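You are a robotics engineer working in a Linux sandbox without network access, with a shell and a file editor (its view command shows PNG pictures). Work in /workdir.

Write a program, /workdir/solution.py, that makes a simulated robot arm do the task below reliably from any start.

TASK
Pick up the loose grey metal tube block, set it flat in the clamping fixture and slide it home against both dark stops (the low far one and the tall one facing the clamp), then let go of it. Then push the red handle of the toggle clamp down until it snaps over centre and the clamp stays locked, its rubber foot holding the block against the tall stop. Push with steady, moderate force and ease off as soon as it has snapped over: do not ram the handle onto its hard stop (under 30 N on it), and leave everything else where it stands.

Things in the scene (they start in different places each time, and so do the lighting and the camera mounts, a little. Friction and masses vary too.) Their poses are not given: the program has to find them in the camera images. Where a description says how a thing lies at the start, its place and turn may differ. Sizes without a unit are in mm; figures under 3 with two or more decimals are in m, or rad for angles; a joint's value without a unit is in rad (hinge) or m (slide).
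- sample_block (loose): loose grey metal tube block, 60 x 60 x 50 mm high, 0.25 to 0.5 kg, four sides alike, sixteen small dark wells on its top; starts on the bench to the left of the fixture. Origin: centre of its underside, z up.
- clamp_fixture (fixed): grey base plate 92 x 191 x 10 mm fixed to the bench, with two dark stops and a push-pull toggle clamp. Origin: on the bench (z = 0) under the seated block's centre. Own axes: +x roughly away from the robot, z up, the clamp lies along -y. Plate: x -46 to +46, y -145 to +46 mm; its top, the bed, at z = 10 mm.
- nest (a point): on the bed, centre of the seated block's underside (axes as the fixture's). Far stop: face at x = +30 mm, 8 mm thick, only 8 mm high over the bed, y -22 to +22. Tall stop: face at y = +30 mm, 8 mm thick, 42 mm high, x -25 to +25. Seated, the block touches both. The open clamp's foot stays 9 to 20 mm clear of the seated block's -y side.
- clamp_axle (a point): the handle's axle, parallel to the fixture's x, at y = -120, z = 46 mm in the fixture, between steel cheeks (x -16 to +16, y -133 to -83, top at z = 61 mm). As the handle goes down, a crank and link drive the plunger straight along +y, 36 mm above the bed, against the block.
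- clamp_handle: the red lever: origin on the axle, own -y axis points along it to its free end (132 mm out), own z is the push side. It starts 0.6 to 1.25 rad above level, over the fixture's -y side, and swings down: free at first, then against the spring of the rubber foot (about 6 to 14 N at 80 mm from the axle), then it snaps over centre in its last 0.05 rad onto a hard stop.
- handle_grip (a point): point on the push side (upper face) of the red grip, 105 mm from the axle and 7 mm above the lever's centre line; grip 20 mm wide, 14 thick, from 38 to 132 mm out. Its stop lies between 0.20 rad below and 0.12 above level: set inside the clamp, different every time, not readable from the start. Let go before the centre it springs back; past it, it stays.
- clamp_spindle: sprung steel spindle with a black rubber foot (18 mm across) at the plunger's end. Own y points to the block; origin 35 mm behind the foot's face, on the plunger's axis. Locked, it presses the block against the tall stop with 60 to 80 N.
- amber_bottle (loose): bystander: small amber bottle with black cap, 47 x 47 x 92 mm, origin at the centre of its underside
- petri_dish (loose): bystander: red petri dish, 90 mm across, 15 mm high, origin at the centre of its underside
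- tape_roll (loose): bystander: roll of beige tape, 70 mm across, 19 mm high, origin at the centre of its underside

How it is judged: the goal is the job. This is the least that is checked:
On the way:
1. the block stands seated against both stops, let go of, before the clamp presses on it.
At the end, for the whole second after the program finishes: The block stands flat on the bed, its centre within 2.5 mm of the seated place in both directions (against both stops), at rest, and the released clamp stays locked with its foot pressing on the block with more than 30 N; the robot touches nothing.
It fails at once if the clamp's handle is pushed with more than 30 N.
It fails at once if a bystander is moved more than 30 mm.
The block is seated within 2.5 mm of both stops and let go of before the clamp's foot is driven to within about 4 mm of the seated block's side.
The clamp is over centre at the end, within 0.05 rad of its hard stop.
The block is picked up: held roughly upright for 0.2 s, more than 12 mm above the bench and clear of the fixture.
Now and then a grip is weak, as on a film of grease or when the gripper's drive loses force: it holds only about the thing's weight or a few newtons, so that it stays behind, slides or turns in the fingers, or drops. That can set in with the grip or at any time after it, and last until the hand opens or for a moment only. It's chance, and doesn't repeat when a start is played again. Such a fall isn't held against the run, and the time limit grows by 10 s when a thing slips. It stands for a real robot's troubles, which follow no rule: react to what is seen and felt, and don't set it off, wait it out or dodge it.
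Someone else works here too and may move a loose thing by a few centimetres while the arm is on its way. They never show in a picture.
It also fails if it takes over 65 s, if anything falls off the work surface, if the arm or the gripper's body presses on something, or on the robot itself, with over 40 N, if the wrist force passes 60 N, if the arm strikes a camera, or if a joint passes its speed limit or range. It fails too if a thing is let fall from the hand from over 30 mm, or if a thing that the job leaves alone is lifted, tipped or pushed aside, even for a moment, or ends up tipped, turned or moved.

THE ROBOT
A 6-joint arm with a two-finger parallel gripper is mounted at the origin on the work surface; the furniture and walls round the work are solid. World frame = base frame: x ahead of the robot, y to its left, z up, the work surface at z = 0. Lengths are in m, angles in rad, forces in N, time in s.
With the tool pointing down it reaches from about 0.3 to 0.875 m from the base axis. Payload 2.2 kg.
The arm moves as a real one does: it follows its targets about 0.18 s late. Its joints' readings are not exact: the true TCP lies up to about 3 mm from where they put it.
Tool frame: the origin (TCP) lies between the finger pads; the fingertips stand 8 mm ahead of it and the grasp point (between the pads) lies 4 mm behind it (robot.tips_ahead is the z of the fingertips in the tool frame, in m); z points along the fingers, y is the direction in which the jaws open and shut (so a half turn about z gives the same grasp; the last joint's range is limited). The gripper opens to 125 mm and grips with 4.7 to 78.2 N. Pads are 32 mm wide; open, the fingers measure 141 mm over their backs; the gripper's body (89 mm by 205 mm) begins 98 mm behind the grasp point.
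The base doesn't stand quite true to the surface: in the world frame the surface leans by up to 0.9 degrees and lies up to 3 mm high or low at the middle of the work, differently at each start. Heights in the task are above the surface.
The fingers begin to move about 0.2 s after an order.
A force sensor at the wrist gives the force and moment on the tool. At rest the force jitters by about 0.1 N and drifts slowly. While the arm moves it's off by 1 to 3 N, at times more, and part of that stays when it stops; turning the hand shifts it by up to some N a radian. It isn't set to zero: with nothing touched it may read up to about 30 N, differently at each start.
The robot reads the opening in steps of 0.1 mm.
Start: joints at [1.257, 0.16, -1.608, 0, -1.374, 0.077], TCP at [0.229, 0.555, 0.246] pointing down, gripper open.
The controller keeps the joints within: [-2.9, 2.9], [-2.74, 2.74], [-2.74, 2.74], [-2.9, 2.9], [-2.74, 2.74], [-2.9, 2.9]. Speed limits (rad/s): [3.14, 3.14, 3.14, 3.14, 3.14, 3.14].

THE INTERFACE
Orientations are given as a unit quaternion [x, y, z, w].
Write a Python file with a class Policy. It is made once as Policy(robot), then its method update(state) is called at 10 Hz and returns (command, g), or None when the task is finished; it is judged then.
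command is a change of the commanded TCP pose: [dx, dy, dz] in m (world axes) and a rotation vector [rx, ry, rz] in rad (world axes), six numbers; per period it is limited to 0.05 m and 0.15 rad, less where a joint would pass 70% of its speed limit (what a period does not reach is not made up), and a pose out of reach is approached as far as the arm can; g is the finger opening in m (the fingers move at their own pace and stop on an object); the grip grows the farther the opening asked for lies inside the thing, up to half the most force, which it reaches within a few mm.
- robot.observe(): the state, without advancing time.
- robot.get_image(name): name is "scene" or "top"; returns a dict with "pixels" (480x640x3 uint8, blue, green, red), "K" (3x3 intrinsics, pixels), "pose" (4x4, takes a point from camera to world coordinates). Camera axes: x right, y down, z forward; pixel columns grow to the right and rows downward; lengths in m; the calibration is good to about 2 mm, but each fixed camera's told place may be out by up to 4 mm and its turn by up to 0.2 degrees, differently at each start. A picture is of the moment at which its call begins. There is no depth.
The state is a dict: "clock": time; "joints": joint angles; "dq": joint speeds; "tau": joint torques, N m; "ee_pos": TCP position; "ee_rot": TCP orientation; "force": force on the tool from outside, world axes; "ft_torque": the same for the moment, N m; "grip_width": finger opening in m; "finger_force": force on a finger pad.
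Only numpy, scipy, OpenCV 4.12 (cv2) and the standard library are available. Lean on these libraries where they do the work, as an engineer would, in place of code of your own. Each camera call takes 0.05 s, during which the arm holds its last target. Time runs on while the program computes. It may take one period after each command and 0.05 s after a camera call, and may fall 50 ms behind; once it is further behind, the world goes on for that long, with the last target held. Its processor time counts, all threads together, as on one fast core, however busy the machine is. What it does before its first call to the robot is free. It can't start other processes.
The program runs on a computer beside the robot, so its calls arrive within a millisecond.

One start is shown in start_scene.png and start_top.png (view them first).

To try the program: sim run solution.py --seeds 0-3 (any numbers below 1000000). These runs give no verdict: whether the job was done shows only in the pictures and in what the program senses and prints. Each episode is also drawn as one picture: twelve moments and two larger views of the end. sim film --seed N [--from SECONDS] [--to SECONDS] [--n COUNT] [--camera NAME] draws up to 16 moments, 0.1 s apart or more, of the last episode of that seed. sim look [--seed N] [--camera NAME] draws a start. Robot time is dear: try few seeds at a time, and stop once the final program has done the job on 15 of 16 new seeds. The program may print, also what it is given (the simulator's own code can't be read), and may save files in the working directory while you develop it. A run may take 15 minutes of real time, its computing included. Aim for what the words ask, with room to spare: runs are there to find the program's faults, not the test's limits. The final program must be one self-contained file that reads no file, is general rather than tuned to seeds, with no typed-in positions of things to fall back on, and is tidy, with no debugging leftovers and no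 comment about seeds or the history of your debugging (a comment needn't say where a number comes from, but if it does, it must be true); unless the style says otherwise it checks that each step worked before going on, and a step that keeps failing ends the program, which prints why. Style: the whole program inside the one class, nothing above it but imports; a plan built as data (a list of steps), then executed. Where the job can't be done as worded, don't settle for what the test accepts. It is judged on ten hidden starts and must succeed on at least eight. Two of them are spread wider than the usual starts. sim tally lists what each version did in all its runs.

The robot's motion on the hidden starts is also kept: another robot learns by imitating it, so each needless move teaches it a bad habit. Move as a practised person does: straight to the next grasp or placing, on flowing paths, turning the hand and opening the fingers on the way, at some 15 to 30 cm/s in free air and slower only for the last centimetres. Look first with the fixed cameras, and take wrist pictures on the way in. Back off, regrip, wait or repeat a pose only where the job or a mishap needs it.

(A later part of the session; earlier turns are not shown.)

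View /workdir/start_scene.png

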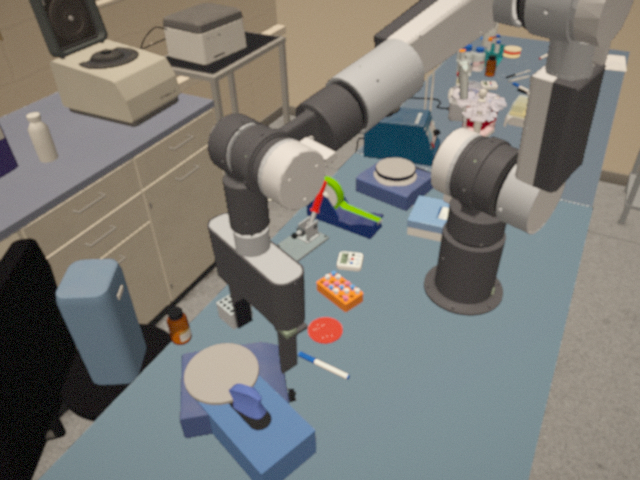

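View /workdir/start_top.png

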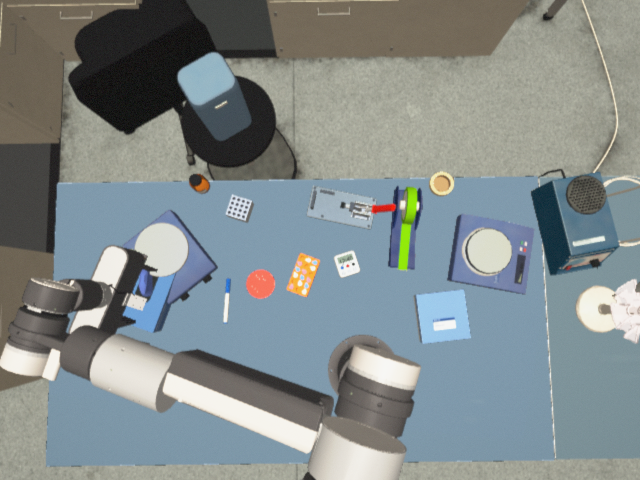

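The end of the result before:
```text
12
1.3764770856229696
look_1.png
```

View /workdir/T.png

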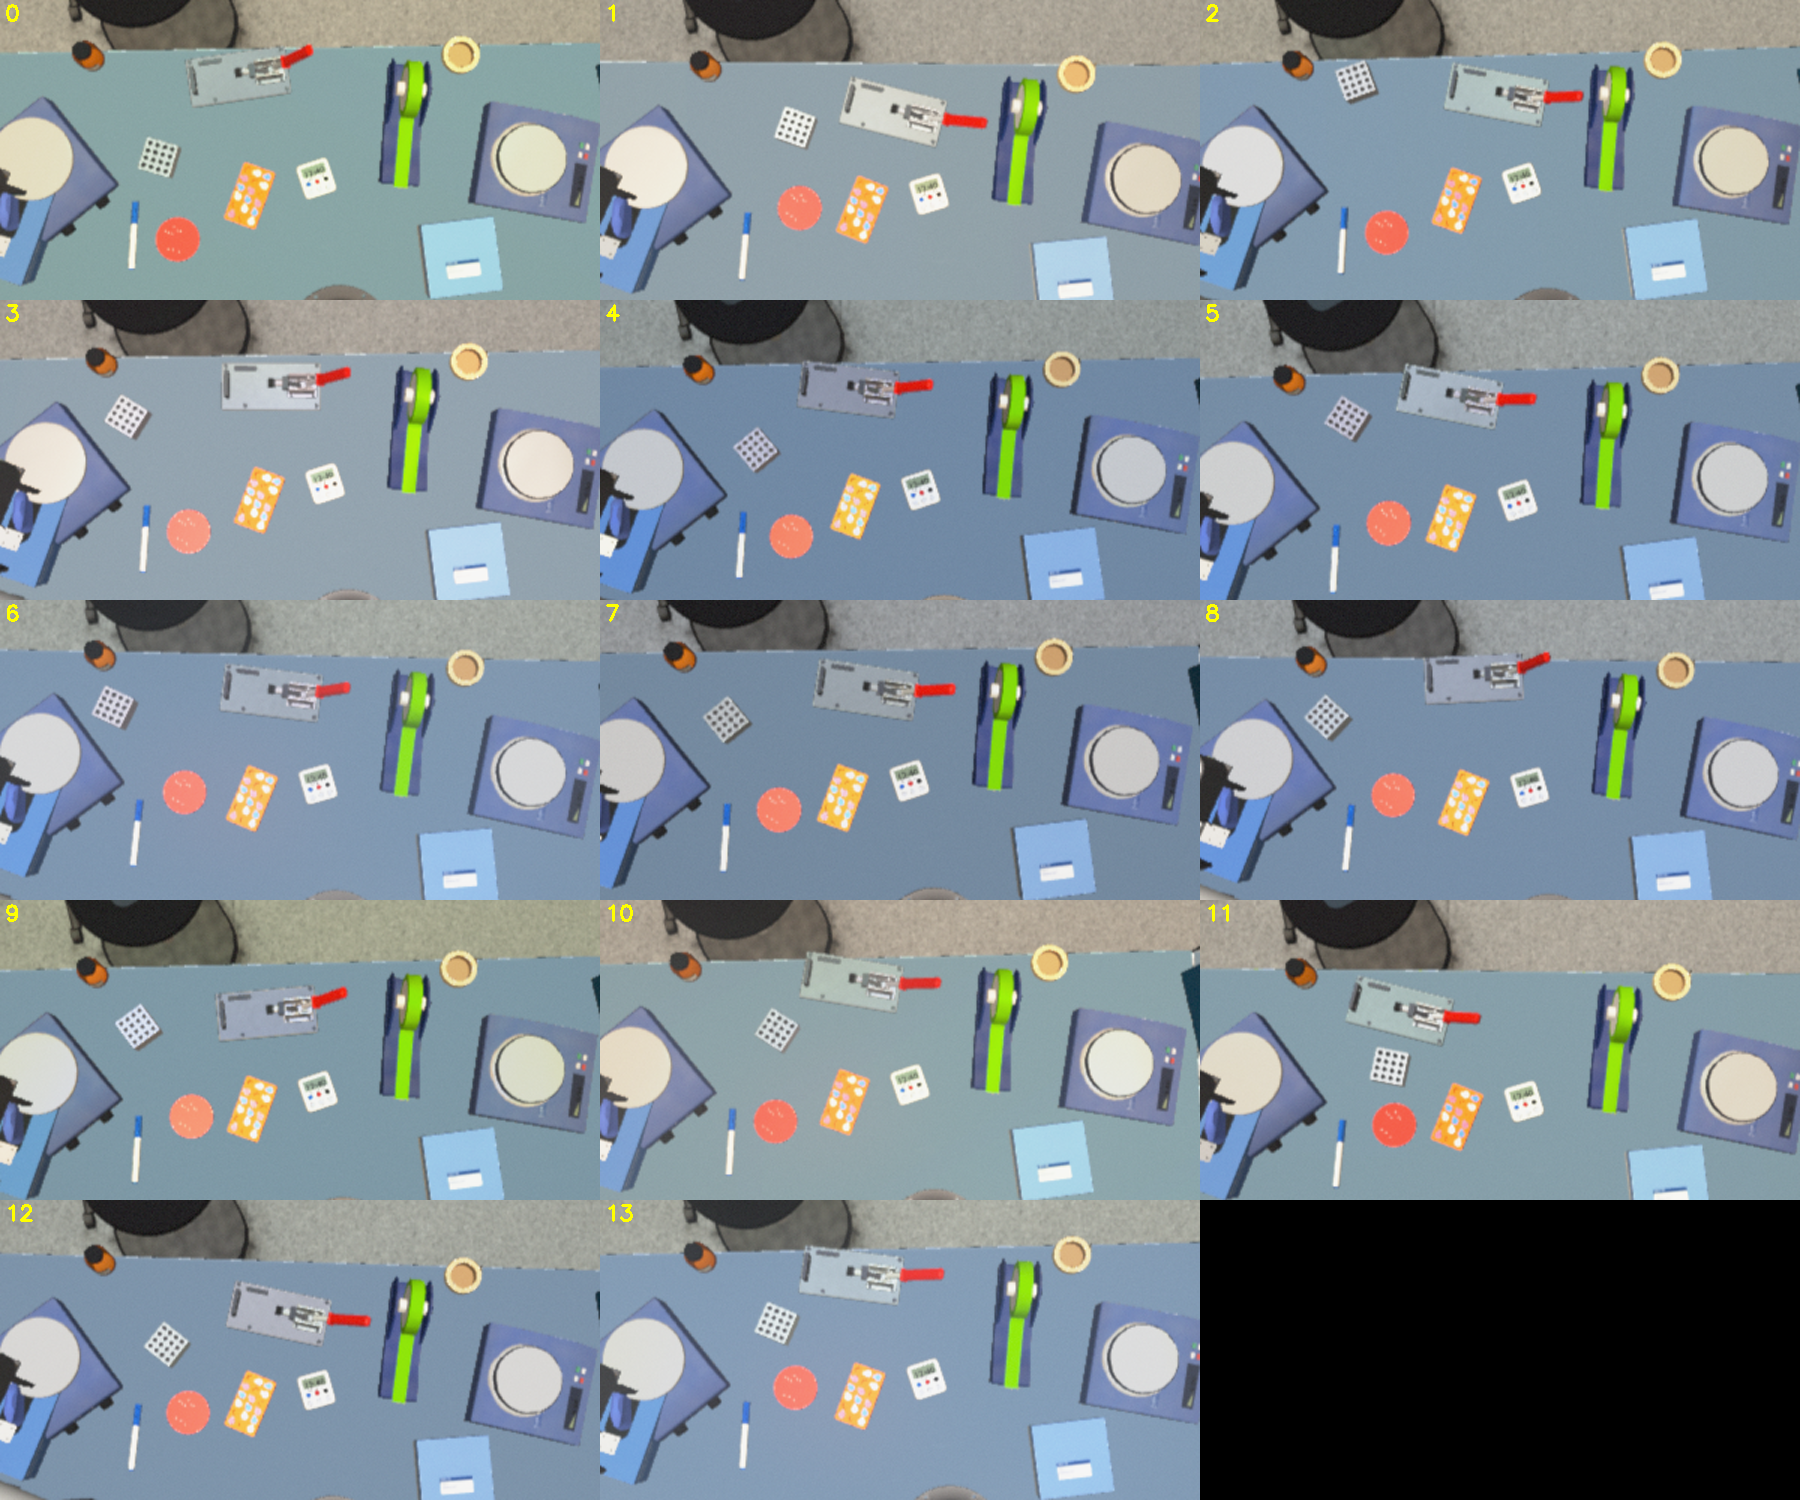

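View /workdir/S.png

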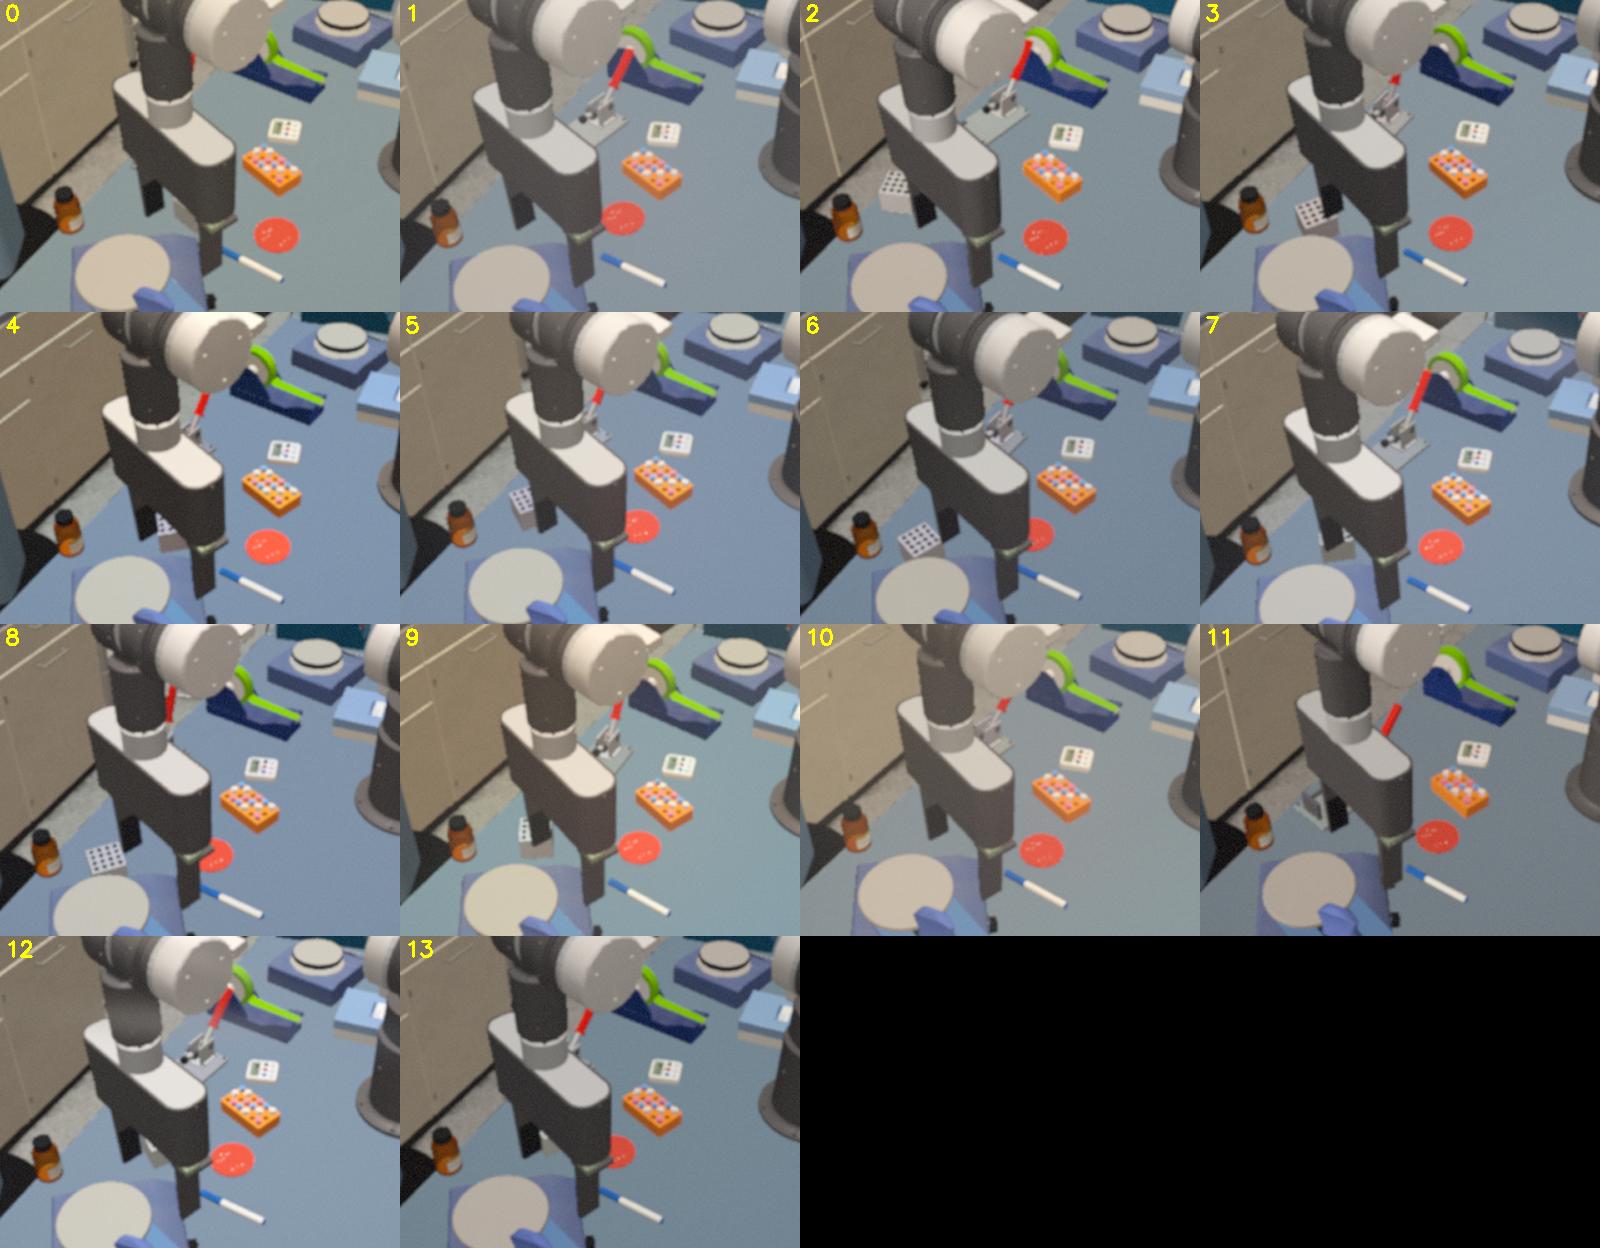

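```bash
cd /workdir; cat > show2.py <<'E'
import pickle,glob,cv2,numpy as np
fs=sorted(glob.glob('data/s*.pkl'))
def rect(im,px,z,x0,x1,y0,y1,res):
    xs=np.arange(x1,x0,-res); ys=np.arange(y1,y0,-res)
    X,Y=np.meshgrid(xs,ys,indexing='ij')
    P=np.stack([X,Y,X*0+z],-1)-im['pose'][:3,3]
    c=P@im['pose'][:3,:3]@im['K'].T
    return cv2.remap(px,(c[...,0]/c[...,2]).astype('f4'),(c[...,1]/c[...,2]).astype('f4'),cv2.INTER_CUBIC)
T=[]
for i in (0,1,4,8,11,10):
    d=pickle.load(open(fs[i],'rb'))
    px=np.mean([a['pixels'] for a in d['top']],0).astype('u1')
    T.append(rect(d['top'][0],px,.01,.24,.52,-.2,.5,.0007)); print(T[-1].shape)
cv2.imwrite('T.png',np.vstack([np.hstack(T[i:i+2]) for i in (0,2,4)]))
E
python3 show2.py
```

View /workdir/T.png

View /workdir/pics/look_1.png

```text
(401, 1000, 3)
(401, 1000, 3)
(401, 1000, 3)
(401, 1000, 3)
(401, 1000, 3)
(401, 1000, 3)
```

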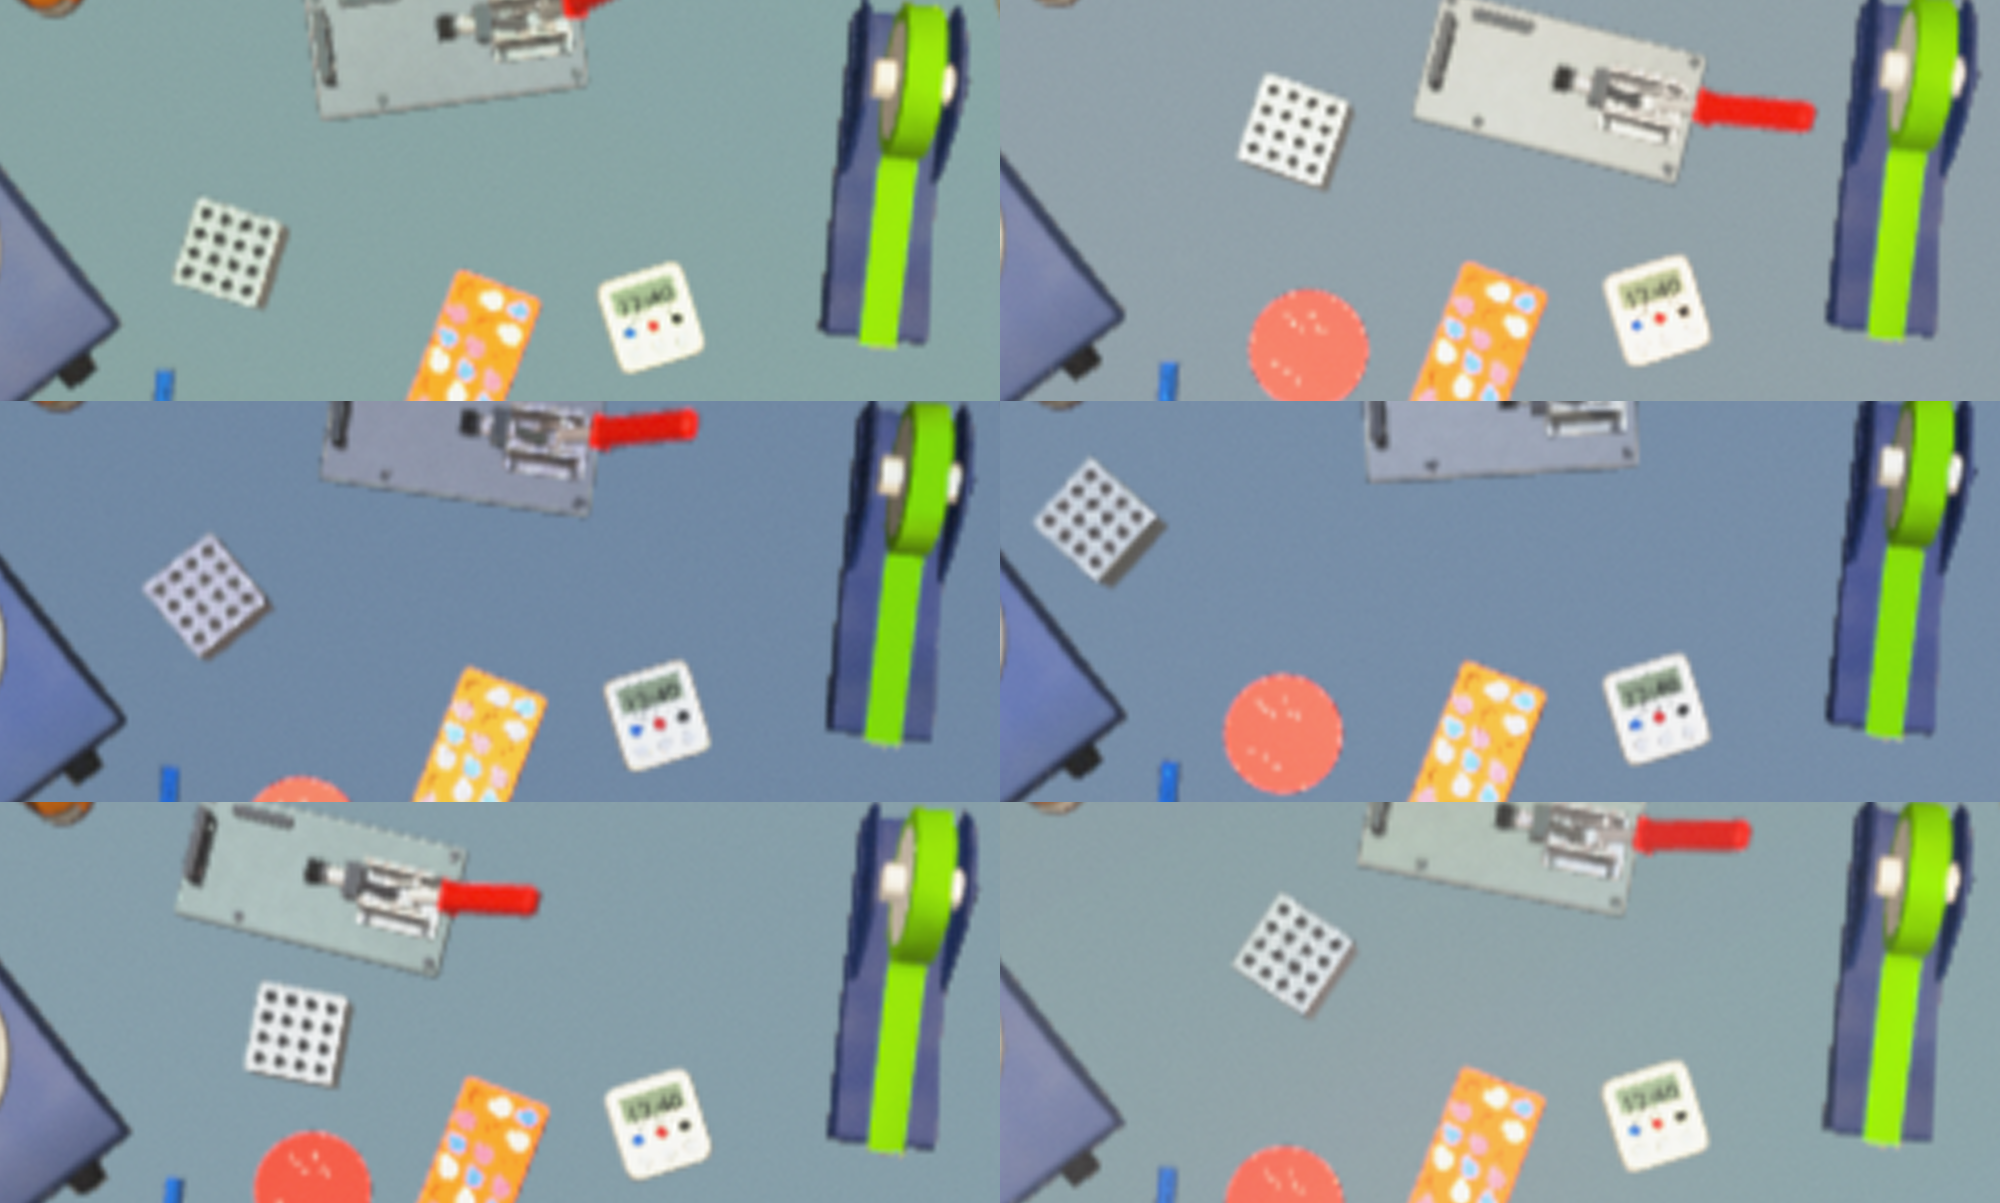

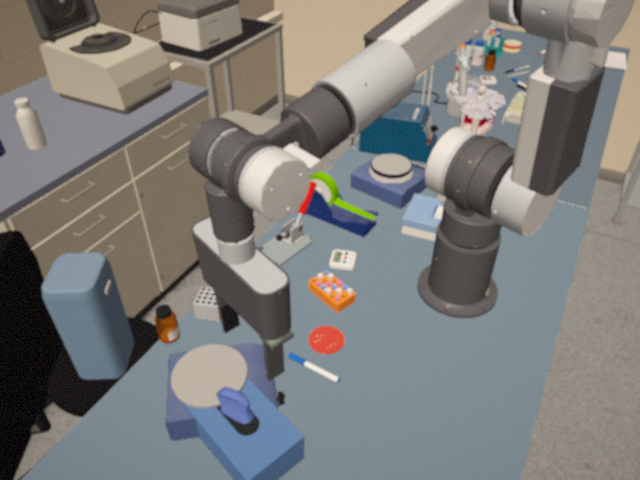

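```bash
cd /workdir; sim look --seed 1 --camera foo; cat > show3.py <<'E'
import pickle,glob,cv2,numpy as np
from show2 import rect,fs
T=[]
for i in (1,3,4,8,11,7):
    d=pickle.load(open(fs[i],'rb'))
    px=np.mean([a['pixels'] for a in d['top']],0).astype('u1')
    ys,xs=np.nonzero((px[...,2]>180)&(px[...,1]<70)&(px[...,0]<70)&(np.arange(480)[:,None]<230))
    cx,cy=int(np.median(xs)),int(np.median(ys))
    T.append(cv2.resize(px[cy-28:cy+28,cx-85:cx+25],None,fx=8,fy=8,interpolation=cv2.INTER_CUBIC))
cv2.imwrite('T.png',np.vstack([np.hstack(T[i:i+2]) for i in (0,2,4)]))
d=pickle.load(open(fs[2],'rb'))
px=np.mean([a['pixels'] for a in d['scene']],0).astype('u1')
cv2.imwrite('S.png',cv2.resize(px[160:340,180:390],None,fx=6,fy=6,interpolation=cv2.INTER_CUBIC))
E
python3 show3.py >/dev/null
```

View /workdir/T.png

View /workdir/S.png

```text
refused: cameras: scene, top
```

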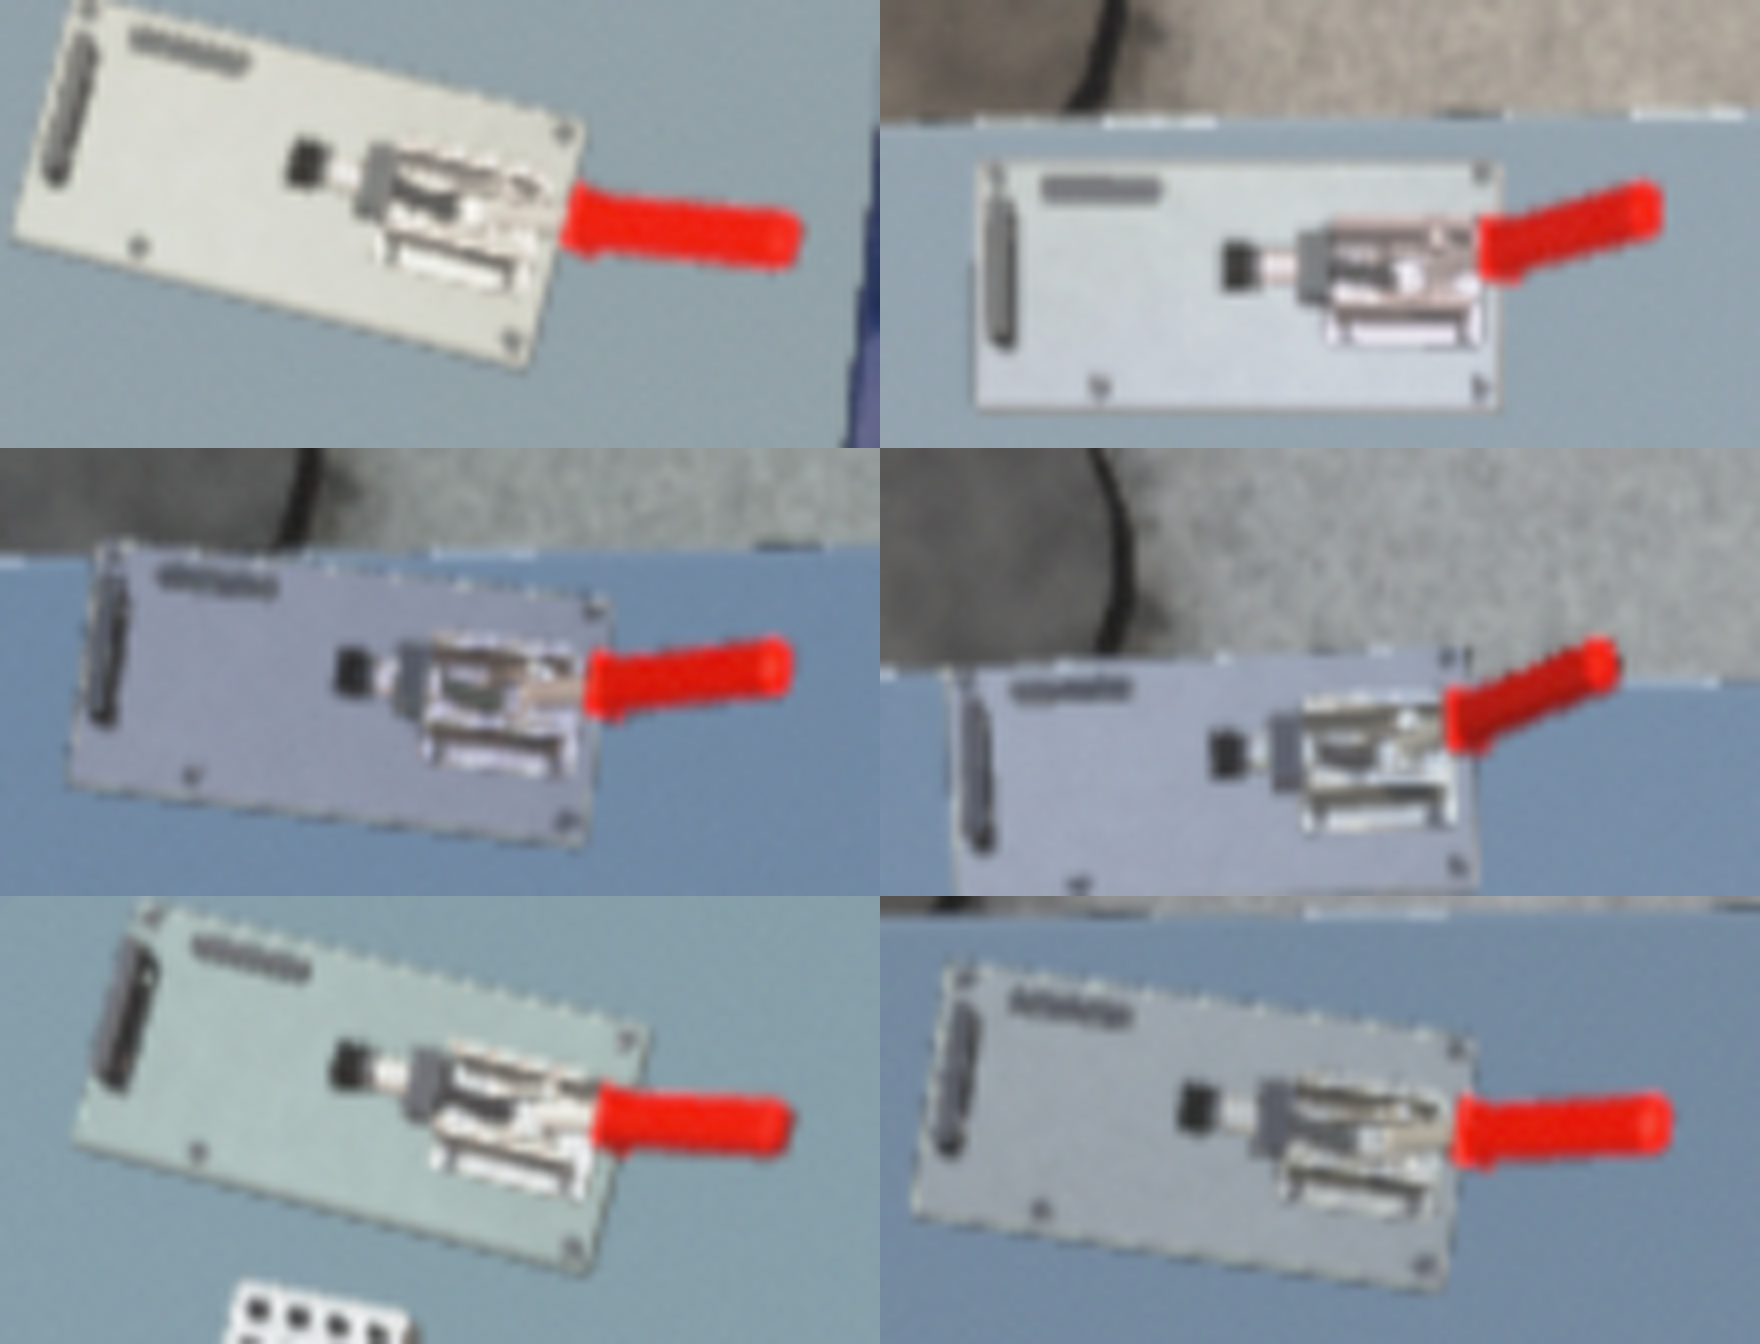

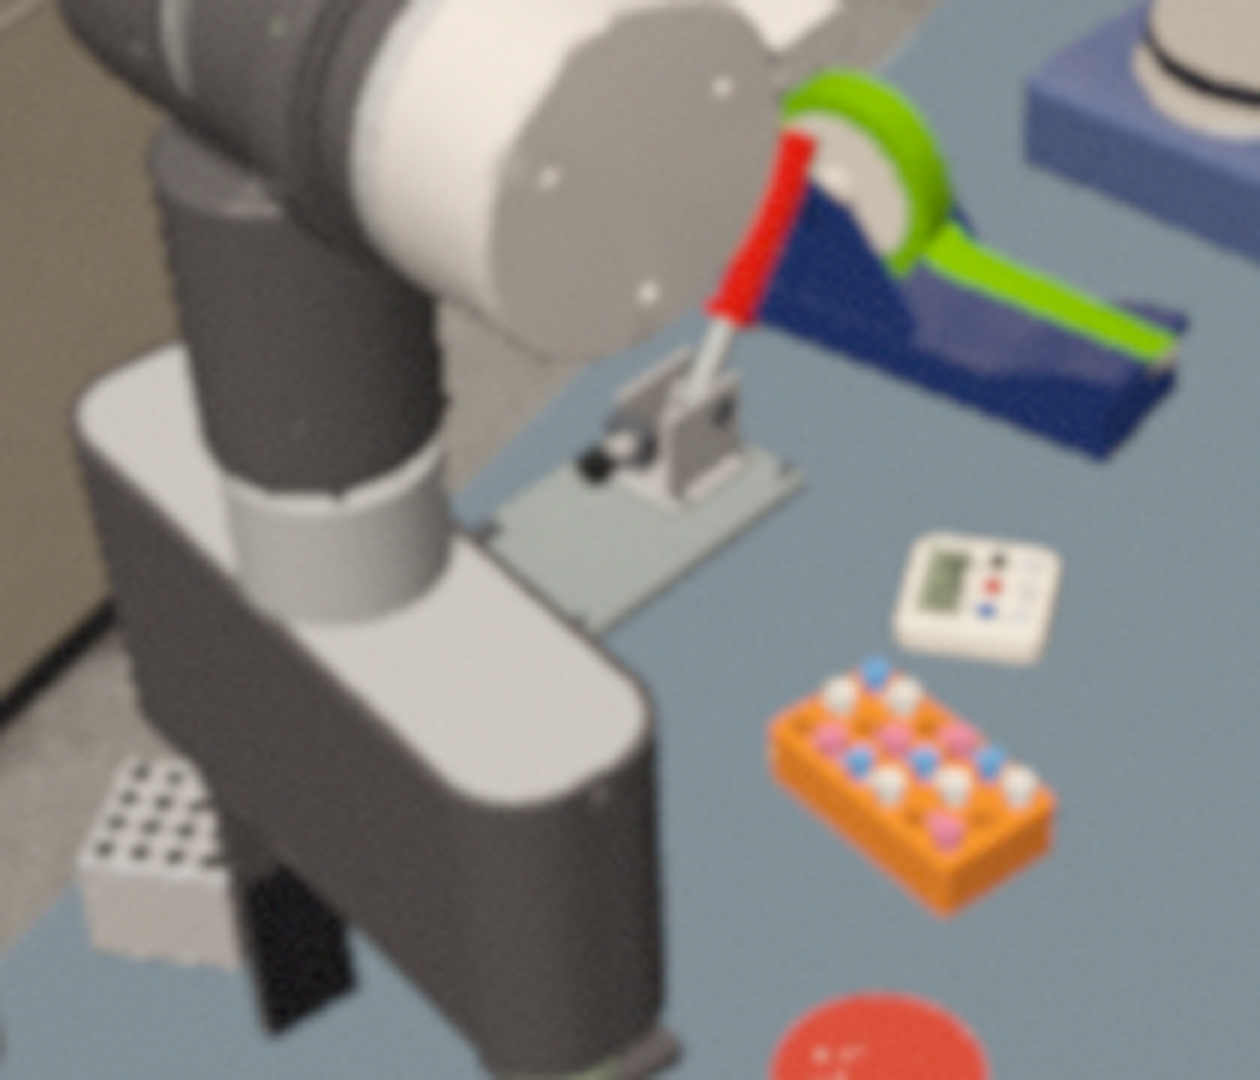

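```bash
cd /workdir; cat > per.py <<'E'
import pickle,glob,cv2,numpy as np,time
from scipy.optimize import minimize
from scipy.ndimage import map_coordinates
fs=sorted(glob.glob('data/s*.pkl'))
def proj(im,P):
    c=(P-im['pose'][:3,3])@im['pose'][:3,:3]@im['K'].T
    return c[...,:2]/c[...,2:]
def back(im,uv,z):
    d=im['pose'][:3,:3]@np.linalg.solve(im['K'],[*uv,1]);o=im['pose'][:3,3]
    return o+np.multiply.outer((z-o[2])/d[2],d)
def place(p,P):
    c,s=np.cos(p[2]),np.sin(p[2])
    return P@np.array([[c,s,0],[-s,c,0],[0,0,1]])+[p[0],p[1],0]
def samp(g,uv): return map_coordinates(g,[uv[...,1],uv[...,0]],order=3,prefilter=False,mode='nearest')
def box(x,y,z): return np.stack(np.meshgrid(x,y,z),-1).reshape(-1,3)/1000
L=np.linspace
def rectl(im,px,p,z,x0,x1,y0,y1,res):
    X,Y=np.meshgrid(np.arange(x1,x0,-res),np.arange(y1,y0,-res),indexing='ij')
    uv=proj(im,place(p,np.stack([X,Y,X*0+z],-1)/1000)).astype('f4')
    return cv2.remap(px,uv[...,0],uv[...,1],cv2.INTER_CUBIC)
dark=np.vstack([box(L(-23,23,12),[34],[22,40]),box([34],L(-20,20,12),[14,18]),box([-39,39],[-138],[12]*4),box([-39],[0],[12]*4),box([39],[39],[12]*4)])
light=np.vstack([box(L(-20,20,8),[16,20],[10]),box([22],L(-20,20,8),[10]),box([34],[-32,-36],[10]),box([-36,38],[-126,-110,-70],[10]),box([-36],[-12,12,34],[10])])
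if __name__=='__main__':
  acc=[];bacc=[]
  for f in fs:
    d=pickle.load(open(f,'rb'));im=d['top'][0];px=im['pixels'];t0=time.time()
    g=cv2.cvtColor(px,cv2.COLOR_BGR2GRAY).astype('f4')
    b,gr,r=cv2.split(px.astype('f4')); red=(r-np.maximum(b,gr))/(r+20)
    n,lab,stt,cen=cv2.connectedComponentsWithStats((red>.5).astype('u1'))
    bh=cv2.morphologyEx(g,cv2.MORPH_CLOSE,np.ones((7,7)));bh=cv2.GaussianBlur(1-g/(bh+5),(0,0),1)
    best=(-1,)
    for k in range(1,n):
        if not 60<stt[k,4]<450: continue
        for a in L(.4,1.4,21):
            c=back(im,cen[k],.046+.085*np.sin(a))
            for yaw in L(-.8,.8,41):
                p=np.r_[c[:2]+(.12+.085*np.cos(a))*np.array([-np.sin(yaw),np.cos(yaw)]),yaw]
                s=samp(bh,proj(im,place(p,dark))).mean()-samp(bh,proj(im,place(p,light))).mean()
                if s>best[0]:best=(s,p,a,stt[k,4])
    bh=cv2.morphologyEx(g,cv2.MORPH_CLOSE,np.ones((7,7)));bh=1-g/(bh+5)
    r=minimize(lambda p:-samp(bh,proj(im,place(p,dark))).mean(),best[1],method='Nelder-Mead',options=dict(initial_simplex=best[1]+np.vstack([[0,0,0],np.diag([.002,.002,.02])]),xatol=1e-4))
    p=r.x
    acc.append(rectl(im,px,p,10,-60,60,-160,60,.2))
    # block
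    X,Y=np.meshgrid(np.arange(.15,.8,.002),np.arange(-.2,.6,.002),indexing='ij')
    uv=proj(im,np.stack([X,Y,X*0+.05],-1)).astype('f4');R=cv2.remap(g,uv[...,0],uv[...,1],cv2.INTER_LINEAR)
    W=box(L(-21,21,4),L(-21,21,4),[50]);bb=(-1,)
    for yaw in np.arange(12)*np.pi/24:
        w=place([0,0,yaw],W);u=np.arange(-14,15)*.002
        T=-np.exp(-((u[:,None,None]-w[:,0])**2+(u[None,:,None]-w[:,1])**2)/2/.0035**2).sum(-1).astype('f4')
        m=cv2.matchTemplate(R,T,cv2.TM_CCOEFF_NORMED);_,v,_,l=cv2.minMaxLoc(m)
        if v>bb[0]:bb=(v,np.array([X[l[1]+14,0],Y[0,l[0]+14],yaw,1]))
    rb=minimize(lambda p:samp(g,proj(im,place(p,W*[p[3],p[3],1]))).mean(),bb[1],method='Nelder-Mead',options=dict(initial_simplex=bb[1]+np.vstack([[0,0,0,0],np.diag([.002,.002,.05,.05])]),xatol=1e-4))
    bacc.append(rectl(im,px,rb.x,50,-60,60,-60,60,.2))
    print(np.round(best[0],2),np.round(best[1],3),round(best[2],2),best[3],p.round(4),round(r.fun,2),'|',round(bb[0],2),rb.x.round(4),round(time.time()-t0,2))
  A=np.hstack([np.mean(acc,0),np.mean(bacc,0)]).astype('u1')
  cv2.imwrite('T.png',A)
E
python3 per.py
```

View /workdir/T.png

```text
0.18 [0.484 0.237 0.16 ] 1.1 147 [0.4868 0.2355 0.1355] -0.28 | 0.71 [0.3416 0.3355 1.2648 0.9971] 0.25
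0.24 [ 0.471  0.157 -0.24 ] 0.8 199 [ 0.4717  0.1559 -0.2443] -0.34 | 0.53 [0.4247 0.2905 1.2376 1.0033] 0.23
0.25 [ 0.484  0.133 -0.2  ] 0.95 171 [ 0.4867  0.132  -0.2096] -0.37 | 0.53 [0.5186 0.3551 0.3221 1.0188] 0.29
0.2 [ 0.492  0.187 -0.04 ] 1.05 154 [ 0.4892  0.1854 -0.0068] -0.32 | 0.46 [0.4368 0.4202 1.0139 1.0047] 0.2
0.22 [ 0.502  0.225 -0.12 ] 0.9 168 [ 0.5047  0.2241 -0.1332] -0.35 | 0.45 [0.3698 0.3416 0.6824 1.002 ] 0.2
0.24 [ 0.506  0.213 -0.2  ] 0.95 165 [ 0.5086  0.2125 -0.2161] -0.37 | 0.48 [0.4496 0.3434 0.9833 1.0013] 0.21
0.24 [ 0.478  0.183 -0.08 ] 1.05 139 [ 0.4797  0.1817 -0.0927] -0.35 | 0.61 [0.4358 0.4296 1.1588 0.9995] 0.21
0.25 [ 0.481  0.168 -0.16 ] 0.9 185 [ 0.4805  0.1662 -0.1509] -0.37 | 0.5 [0.4262 0.3839 0.675  1.0051] 0.2
0.24 [0.51 0.2  0.08] 1.1 139 [0.512  0.1995 0.066 ] -0.37 | 0.46 [0.4415 0.4368 0.8425 0.9997] 0.18
0.22 [0.448 0.181 0.08 ] 1.05 162 [0.4495 0.1798 0.0713] -0.33 | 0.41 [0.2958 0.4352 0.7069 1.0955] 0.14
0.16 [ 0.515  0.195 -0.2  ] 0.85 182 [ 0.5127  0.1959 -0.1841] -0.26 | 0.53 [0.4102 0.2907 0.971  1.005 ] 0.14
0.27 [ 0.476  0.324 -0.24 ] 0.9 161 [ 0.4758  0.3226 -0.2369] -0.38 | 0.69 [0.3546 0.2888 1.3762 0.998 ] 0.14
0.23 [ 0.458  0.168 -0.2  ] 0.8 182 [ 0.4551  0.1673 -0.1745] -0.38 | 0.45 [0.3685 0.3173 0.9384 0.9992] 0.15
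0.19 [ 0.517  0.227 -0.16 ] 0.8 186 [ 0.5148  0.2285 -0.1417] -0.33 | 0.57 [0.4145 0.3192 1.1529 0.9992] 0.14
```

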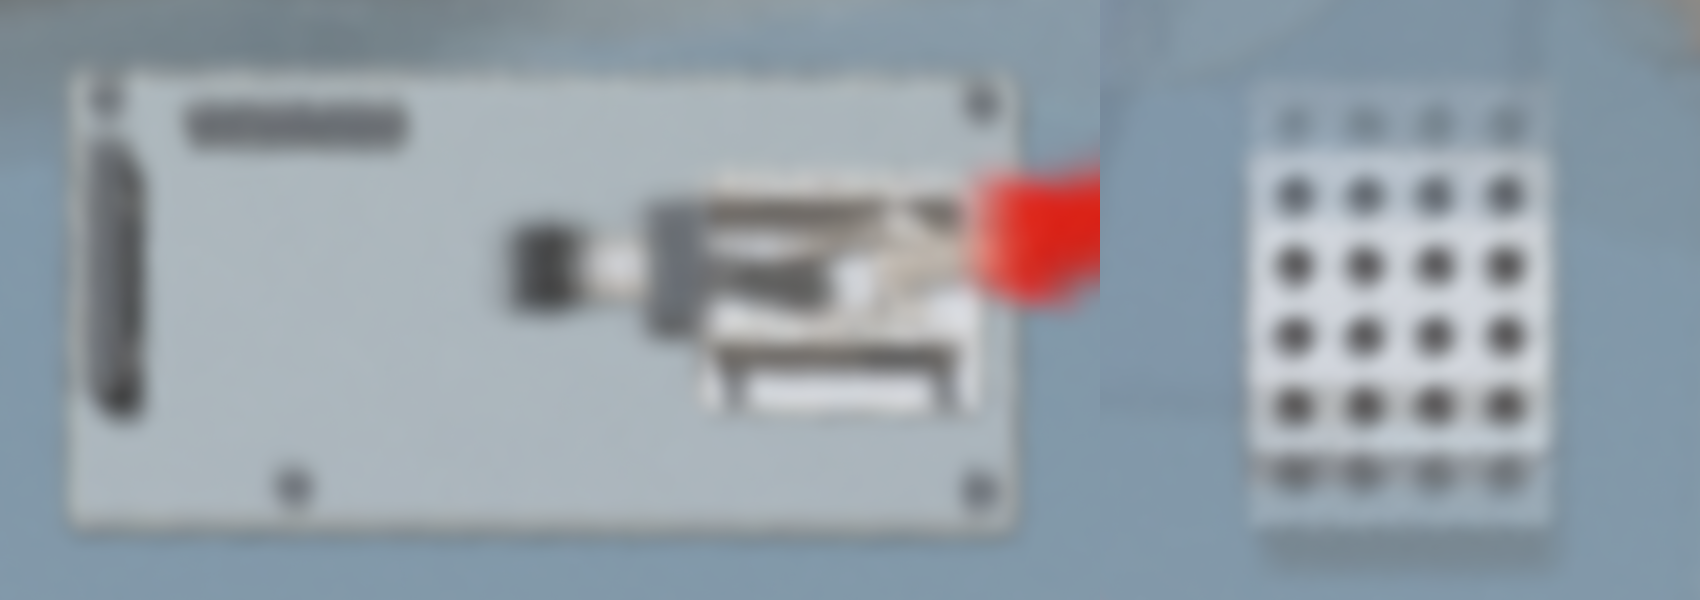

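```bash
cd /workdir; cat > proto.py <<'E'
import cv2
import numpy as np
from scipy.ndimage import map_coordinates
from scipy.optimize import minimize
from scipy.spatial.transform import Rotation


class Policy:
    def __init__(self, robot):
        self.robot = robot
        L = np.linspace
        g = self.grid
        self.wells = g(L(-21, 21, 4), L(-21, 21, 4), [50])
        self.webs = g(L(-14, 14, 3), L(-14, 14, 3), [50])
        self.dark = np.vstack([g(L(-23, 23, 12), [34], [22, 40]), g([34], L(-20, 20, 12), [14, 18]),
                               g([-38, 38], [-137], [12] * 4), g([-38], [0], [12] * 4), g([38], [38], [12] * 4)])
        self.light = np.vstack([g(L(-20, 20, 8), [16, 20], [10]), g([22], L(-20, 20, 8), [10]), g([34], [-32, -36], [10]),
                                g([-36, 38], [-126, -110, -70], [10]), g([-36], [-12, 12, 34], [10])])
        self.run = None
        self.tag = ''

    @staticmethod
    def grid(x, y, z):
        return np.stack(np.meshgrid(x, y, z), -1).reshape(-1, 3) / 1000

    @staticmethod
    def place(p, P):
        c, s = np.cos(p[2]), np.sin(p[2])
        return np.asarray(P) @ np.array([[c, s, 0], [-s, c, 0], [0, 0, 1]]) + [p[0], p[1], 0]

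    @staticmethod
    def project(im, P):
        c = (P - im['pose'][:3, 3]) @ im['pose'][:3, :3] @ im['K'].T
        return c[..., :2] / c[..., 2:]

    def sample(self, im, g, P):
        uv = self.project(im, P)
        return map_coordinates(g, [uv[..., 1], uv[..., 0]], order=3, prefilter=False, mode='nearest')

    @staticmethod
    def refine(f, p, steps):
        r = minimize(lambda q: -f(q), p, method='Nelder-Mead', options=dict(initial_simplex=p + np.vstack([0 * p, np.diag(steps)]), xatol=2e-4, fatol=1e-3))
        return r.x, -r.fun

    def find_fixture(self, im):
        px = im['pixels']; L = np.linspace
        g = cv2.cvtColor(px, cv2.COLOR_BGR2GRAY).astype('f4')
        b, gr, r = cv2.split(px.astype('f4')); red = (r - np.maximum(b, gr)) / (r + 20)
        n, lab, stt, cen = cv2.connectedComponentsWithStats((red > .5).astype('u1'))
        bh = 1 - g / (cv2.morphologyEx(g, cv2.MORPH_CLOSE, np.ones((7, 7))) + 5)
        bl = cv2.GaussianBlur(bh, (0, 0), 1)
        best = (-1,)
        for k in range(1, n):
            if not 60 < stt[k, 4] < 450: continue
            d = im['pose'][:3, :3] @ np.linalg.solve(im['K'], [*cen[k], 1]); o = im['pose'][:3, 3]
            for a in L(.4, 1.4, 21):
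                c = o + d * (.046 + .085 * np.sin(a) - o[2]) / d[2]
                for yaw in L(-.8, .8, 41):
                    p = np.r_[c[:2] + (.12 + .085 * np.cos(a)) * np.array([-np.sin(yaw), np.cos(yaw)]), yaw]
                    s = self.sample(im, bl, self.place(p, self.dark)).mean() - self.sample(im, bl, self.place(p, self.light)).mean()
                    if s > best[0]: best = (s, p, a, k)
        p, s = self.refine(lambda p: self.sample(im, bh, self.place(p, self.dark)).mean(), best[1], [.002, .002, .02])
        A = L(.4, 1.4, 101)
        c = self.project(im, self.place(p, np.stack([0 * A, -.12 - .085 * np.cos(A), .046 + .085 * np.sin(A)], -1)))
        a = A[np.argmin(np.linalg.norm(c - cen[best[3]], axis=1))]
        ys = L(-60, -30, 61)
        prof = self.sample(im, g, self.place(p, self.grid([0], ys, [50])))
        half = (prof.min() + prof[-8:].mean()) / 2
        foot = ys[np.nonzero(prof < half)[0][-1]] / 1000
        return p, a, foot

    def find_block(self, im, c, half, z=.05):
        g = cv2.cvtColor(im['pixels'], cv2.COLOR_BGR2GRAY).astype('f4')
        u = np.arange(-half, half, .002)
        X, Y = np.meshgrid(c[0] + u, c[1] + u, indexing='ij')
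        uv = self.project(im, np.stack([X, Y, X * 0 + z], -1)).astype('f4')
        R = cv2.remap(g, uv[..., 0], uv[..., 1], cv2.INTER_CUBIC)
        D = 1 - R / (cv2.morphologyEx(R, cv2.MORPH_CLOSE, cv2.getStructuringElement(cv2.MORPH_ELLIPSE, (7, 7))) + 5)
        D = np.minimum(D, .4); bb = (-1,); u = np.arange(-18, 19) * .002
        for yaw in np.arange(12) * np.pi / 24:
            w = self.place([0, 0, yaw], self.wells)
            T = np.exp(-((u[:, None, None] - w[:, 0]) ** 2 + (u[None, :, None] - w[:, 1]) ** 2) / 2 / .003 ** 2).sum(-1).astype('f4')
            m = cv2.matchTemplate(D, T, cv2.TM_CCOEFF_NORMED); _, v, _, l = cv2.minMaxLoc(m)
            if v > bb[0]: bb = (v, np.array([X[l[1] + 18, 0], Y[0, l[0] + 18], yaw]))
        p, _ = self.refine(lambda p: -self.sample(im, g, self.place(p, self.wells)).mean() / 200, bb[1], [.002, .002, .05])
        return p, bb[0]

    def update(self, st):
        self.st = st
        if self.run is None:
            self.pos = st['ee_pos'].copy(); self.rot = Rotation.from_quat(st['ee_rot']); self.g = .125
            self.run = self.main()
        return next(self.run, None)

    def send(self, pos, rot=None):
        rot = self.rot if rot is None else rot
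        c = np.r_[pos - self.pos, (rot * self.rot.inv()).as_rotvec()]
        self.pos = np.array(pos); self.rot = rot
        return c, self.g

    def glide(self, pts, yaw=None, v=.25, vend=0.0, watch=None):
        P = np.vstack([self.pos, pts]); out = [P[:1]]
        for a, b, c in zip(P, P[1:], P[2:]):
            r = min(np.linalg.norm(a - b) / 2, np.linalg.norm(c - b) / 2, .04); t = np.linspace(0, 1, 12)[:, None]
            out.append(b + (1 - t) ** 2 * r * (a - b) / np.linalg.norm(a - b) + t ** 2 * r * (c - b) / np.linalg.norm(c - b))
        P = np.vstack(out + [P[-1:]]); S = np.r_[0, np.cumsum(np.linalg.norm(np.diff(P, axis=0), axis=1))]
        r0 = self.rot; rv = np.zeros(3)
        if yaw is not None:
            rv = (Rotation.from_euler('xz', [np.pi, yaw + np.pi / 2]) * r0.inv()).as_rotvec()
        s = 0; sp = 0
        while s < S[-1]:
            sp = min(sp + .06, v, np.sqrt(vend ** 2 + 2 * .35 * (S[-1] - s)))
            s = min(s + sp * .1, S[-1]); u = min(1, s / S[-1] / .75)
            yield self.send(np.array([np.interp(s, S, P[:, i]) for i in range(3)]), Rotation.from_rotvec(rv * u * u * (3 - 2 * u)) * r0)
            if watch: watch()

    def wait(self, n):
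        for _ in range(n): yield self.send(self.pos)

    def touch(self, d, v, F, mx):
        f0 = self.st['force'].copy()
        for _ in range(int(mx / v / .1)):
            yield self.send(self.pos + d * v * .1)
            if -(self.st['force'] - f0) @ d > F: break

    def main(self):
        im = self.robot.get_image('top')
        fx, a, foot = self.find_fixture(im)
        b, s = self.find_block(im, [.45, .2], .4)
        print(fx, a, foot, b, s)
        yaw = fx[2] + (b[2] - fx[2] + np.pi / 4) % (np.pi / 2) - np.pi / 4
        self.g = .105; self.tag = 'reach'
        def pics():
            self.robot.get_image('top'); self.robot.get_image('scene')
        yield from self.glide([[b[0], b[1], .16], [b[0], b[1], .034]], yaw, watch=pics)
        yield from self.wait(2); pics()
        self.tag = 'close'; self.g = .058
        yield from self.wait(12)
        self.g = .059; yield from self.wait(5)
        self.g = .056; yield from self.wait(5)
        self.g = .058; yield from self.wait(5)
        self.tag = 'carry'
        y = (foot + .03) / 2
        F = lambda *p: self.place(fx, p)
        yield from self.glide([[b[0], b[1], .115], F(-.01, y, .115), F(-.01, y, .1)], fx[2], watch=pics)
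        yield from self.wait(2); pics()
        self.tag = 'lower'
        yield from self.glide([F(-.01, y, .052)], v=.05)
        X = F(1, 0, 0) - F(0, 0, 0); Y = F(0, 1, 0) - F(0, 0, 0); Z = np.array([0, 0, 1.])
        for n, d, mx in (('z', -Z, .02), ('y', Y, .02), ('x', X, .025)):
            self.tag = n
            yield from self.touch(d, .008, 4, mx)
            yield from self.wait(5)
            yield self.send(self.st['ee_pos'] * abs(d @ Z) * Z * 0 + self.pos - d * .0015)
            yield from self.wait(4)
        pics()
        self.tag = 'open'; self.g = .085
        yield from self.wait(6)
        xs = (self.st['ee_pos'] - F(0, 0, 0)) @ X
        def arc(t, off=0):
            r = .118; h = .007 + off
            y = -.12 - r * np.cos(t) + h * np.sin(t); z = .046 + r * np.sin(t) + h * np.cos(t)
            return F(xs, y + .016, z + .008 + max(0, -.032 * np.tan(t)))
        self.tag = 'toh'
        def w():
            pics()
            if self.st['ee_pos'][2] > .08: self.g = 0.
        yield from self.glide([F(xs, 0, .12), arc(a, .05), arc(a, .015)], watch=w)
        yield from self.wait(4)
        self.tag = 'push'; t = a + .12; f0 = self.st['force'].copy(); peak = 0
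        while t > -.25:
            t -= .04 if t > .5 else .01
            yield self.send(arc(t)); self.extra = t
            f = (self.st['force'] - f0)[2]
            if f > 20 or (peak > 5 and t < .15 and f < 1.5): break
            peak = max(peak, f)
        yield from self.wait(4); pics()
        self.tag = 'up'
        yield from self.glide([self.pos + [0, 0, .05]]); yield from self.wait(3); pics()
E
cat > wrap.py <<'E'


import pickle as _pk, time as _t, os as _os
_Base = Policy
class _Rob:
    def __init__(s, r, log): s.r=r; s.log=log; s.tips_ahead=r.tips_ahead
    def observe(s): return s.r.observe()
    def get_image(s, n):
        st=s.r.observe(); im=s.r.get_image(n); s.log['im'].append((n,st,dict(im),len(s.log['st']))); return im
class Policy(_Base):
    def __init__(s, robot):
        s._log={'st':[],'im':[]}
        super().__init__(_Rob(robot,s._log))
    def update(s, st):
        t=_t.process_time()
        try: out=super().update(st)
        except Exception:
            import traceback; print(traceback.format_exc()); out=None
        s._log['st'].append(dict(st,cmd=s.pos.copy(),g=out[1] if out else 0,tag=getattr(s,'tag',None) or getattr(s,'step_name',''),extra=getattr(s,'extra',0),cpu=_t.process_time()-t))
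        if out is None or (st['clock']>60 and len(s._log['st'])%20==0):
            s._log['vars']={k:v for k,v in s.__dict__.items() if isinstance(v,(float,int,np.ndarray))}
            f='data/r%d.pkl'%(_t.time_ns()//1000%10**12); _pk.dump(s._log,open(f,'wb')); print('log',f,'t=%.1f'%st['clock'])
        return out
E
cat proto.py wrap.py > dev.py; sim run dev.py --seeds 1-2
```

```text
seed 1: stopped at 28.15 s: the program stopped with an error, or used up its computing time (28.15 s)
  peaks (forces smoothed over 0.04 s; joint_speed as a share of its limit): {'wrist_N': 13.23, 'joint_speed': 0.27}
  printed:
    Traceback (most recent call last):
      File "/workdir/dev.py", line 201, in update
        f='data/r%d.pkl'%(_t.time_ns()//1000%10**12); _pk.dump(s._log,open(f,'wb')); print('log',f,'t=%.1f'%st['clock'])
                                                      ~~~~~~~~^^^^^^^^^^^^^^^^^^^^^
    OSError: [Errno 27] File too large
    [0.48675953 0.2355363  0.13728296] 1.1199999999999999 -0.044 [0.34163885 0.33552149 1.26465141] 0.8236282467842102
seed 2: stopped at 33.06 s: the program stopped with an error, or used up its computing time (33.06 s, 0.11 s of it while the program computed)
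  peaks (forces smoothed over 0.04 s; joint_speed as a share of its limit): {'wrist_N': 31.23, 'joint_speed': 0.24}; upsets: ['sample_block was moved 19 mm at 2.6 s']
  printed:
    Traceback (most recent call last):
      File "/workdir/dev.py", line 201, in update
        f='data/r%d.pkl'%(_t.time_ns()//1000%10**12); _pk.dump(s._log,open(f,'wb')); print('log',f,'t=%.1f'%st['clock'])
                                                      ~~~~~~~~^^^^^^^^^^^^^^^^^^^^^
    OSError: [Errno 27] File too large
    [ 0.48662711  0.13191855 -0.20961995] 0.96 -0.0475 [0.49170601 0.34600577 0.33001948] 0.6819965839385986
seed 1 drawn, picture: /workdir/pics/film_16_1.png
seed 2 drawn, picture: /workdir/pics/film_16_2.png
2 run
```

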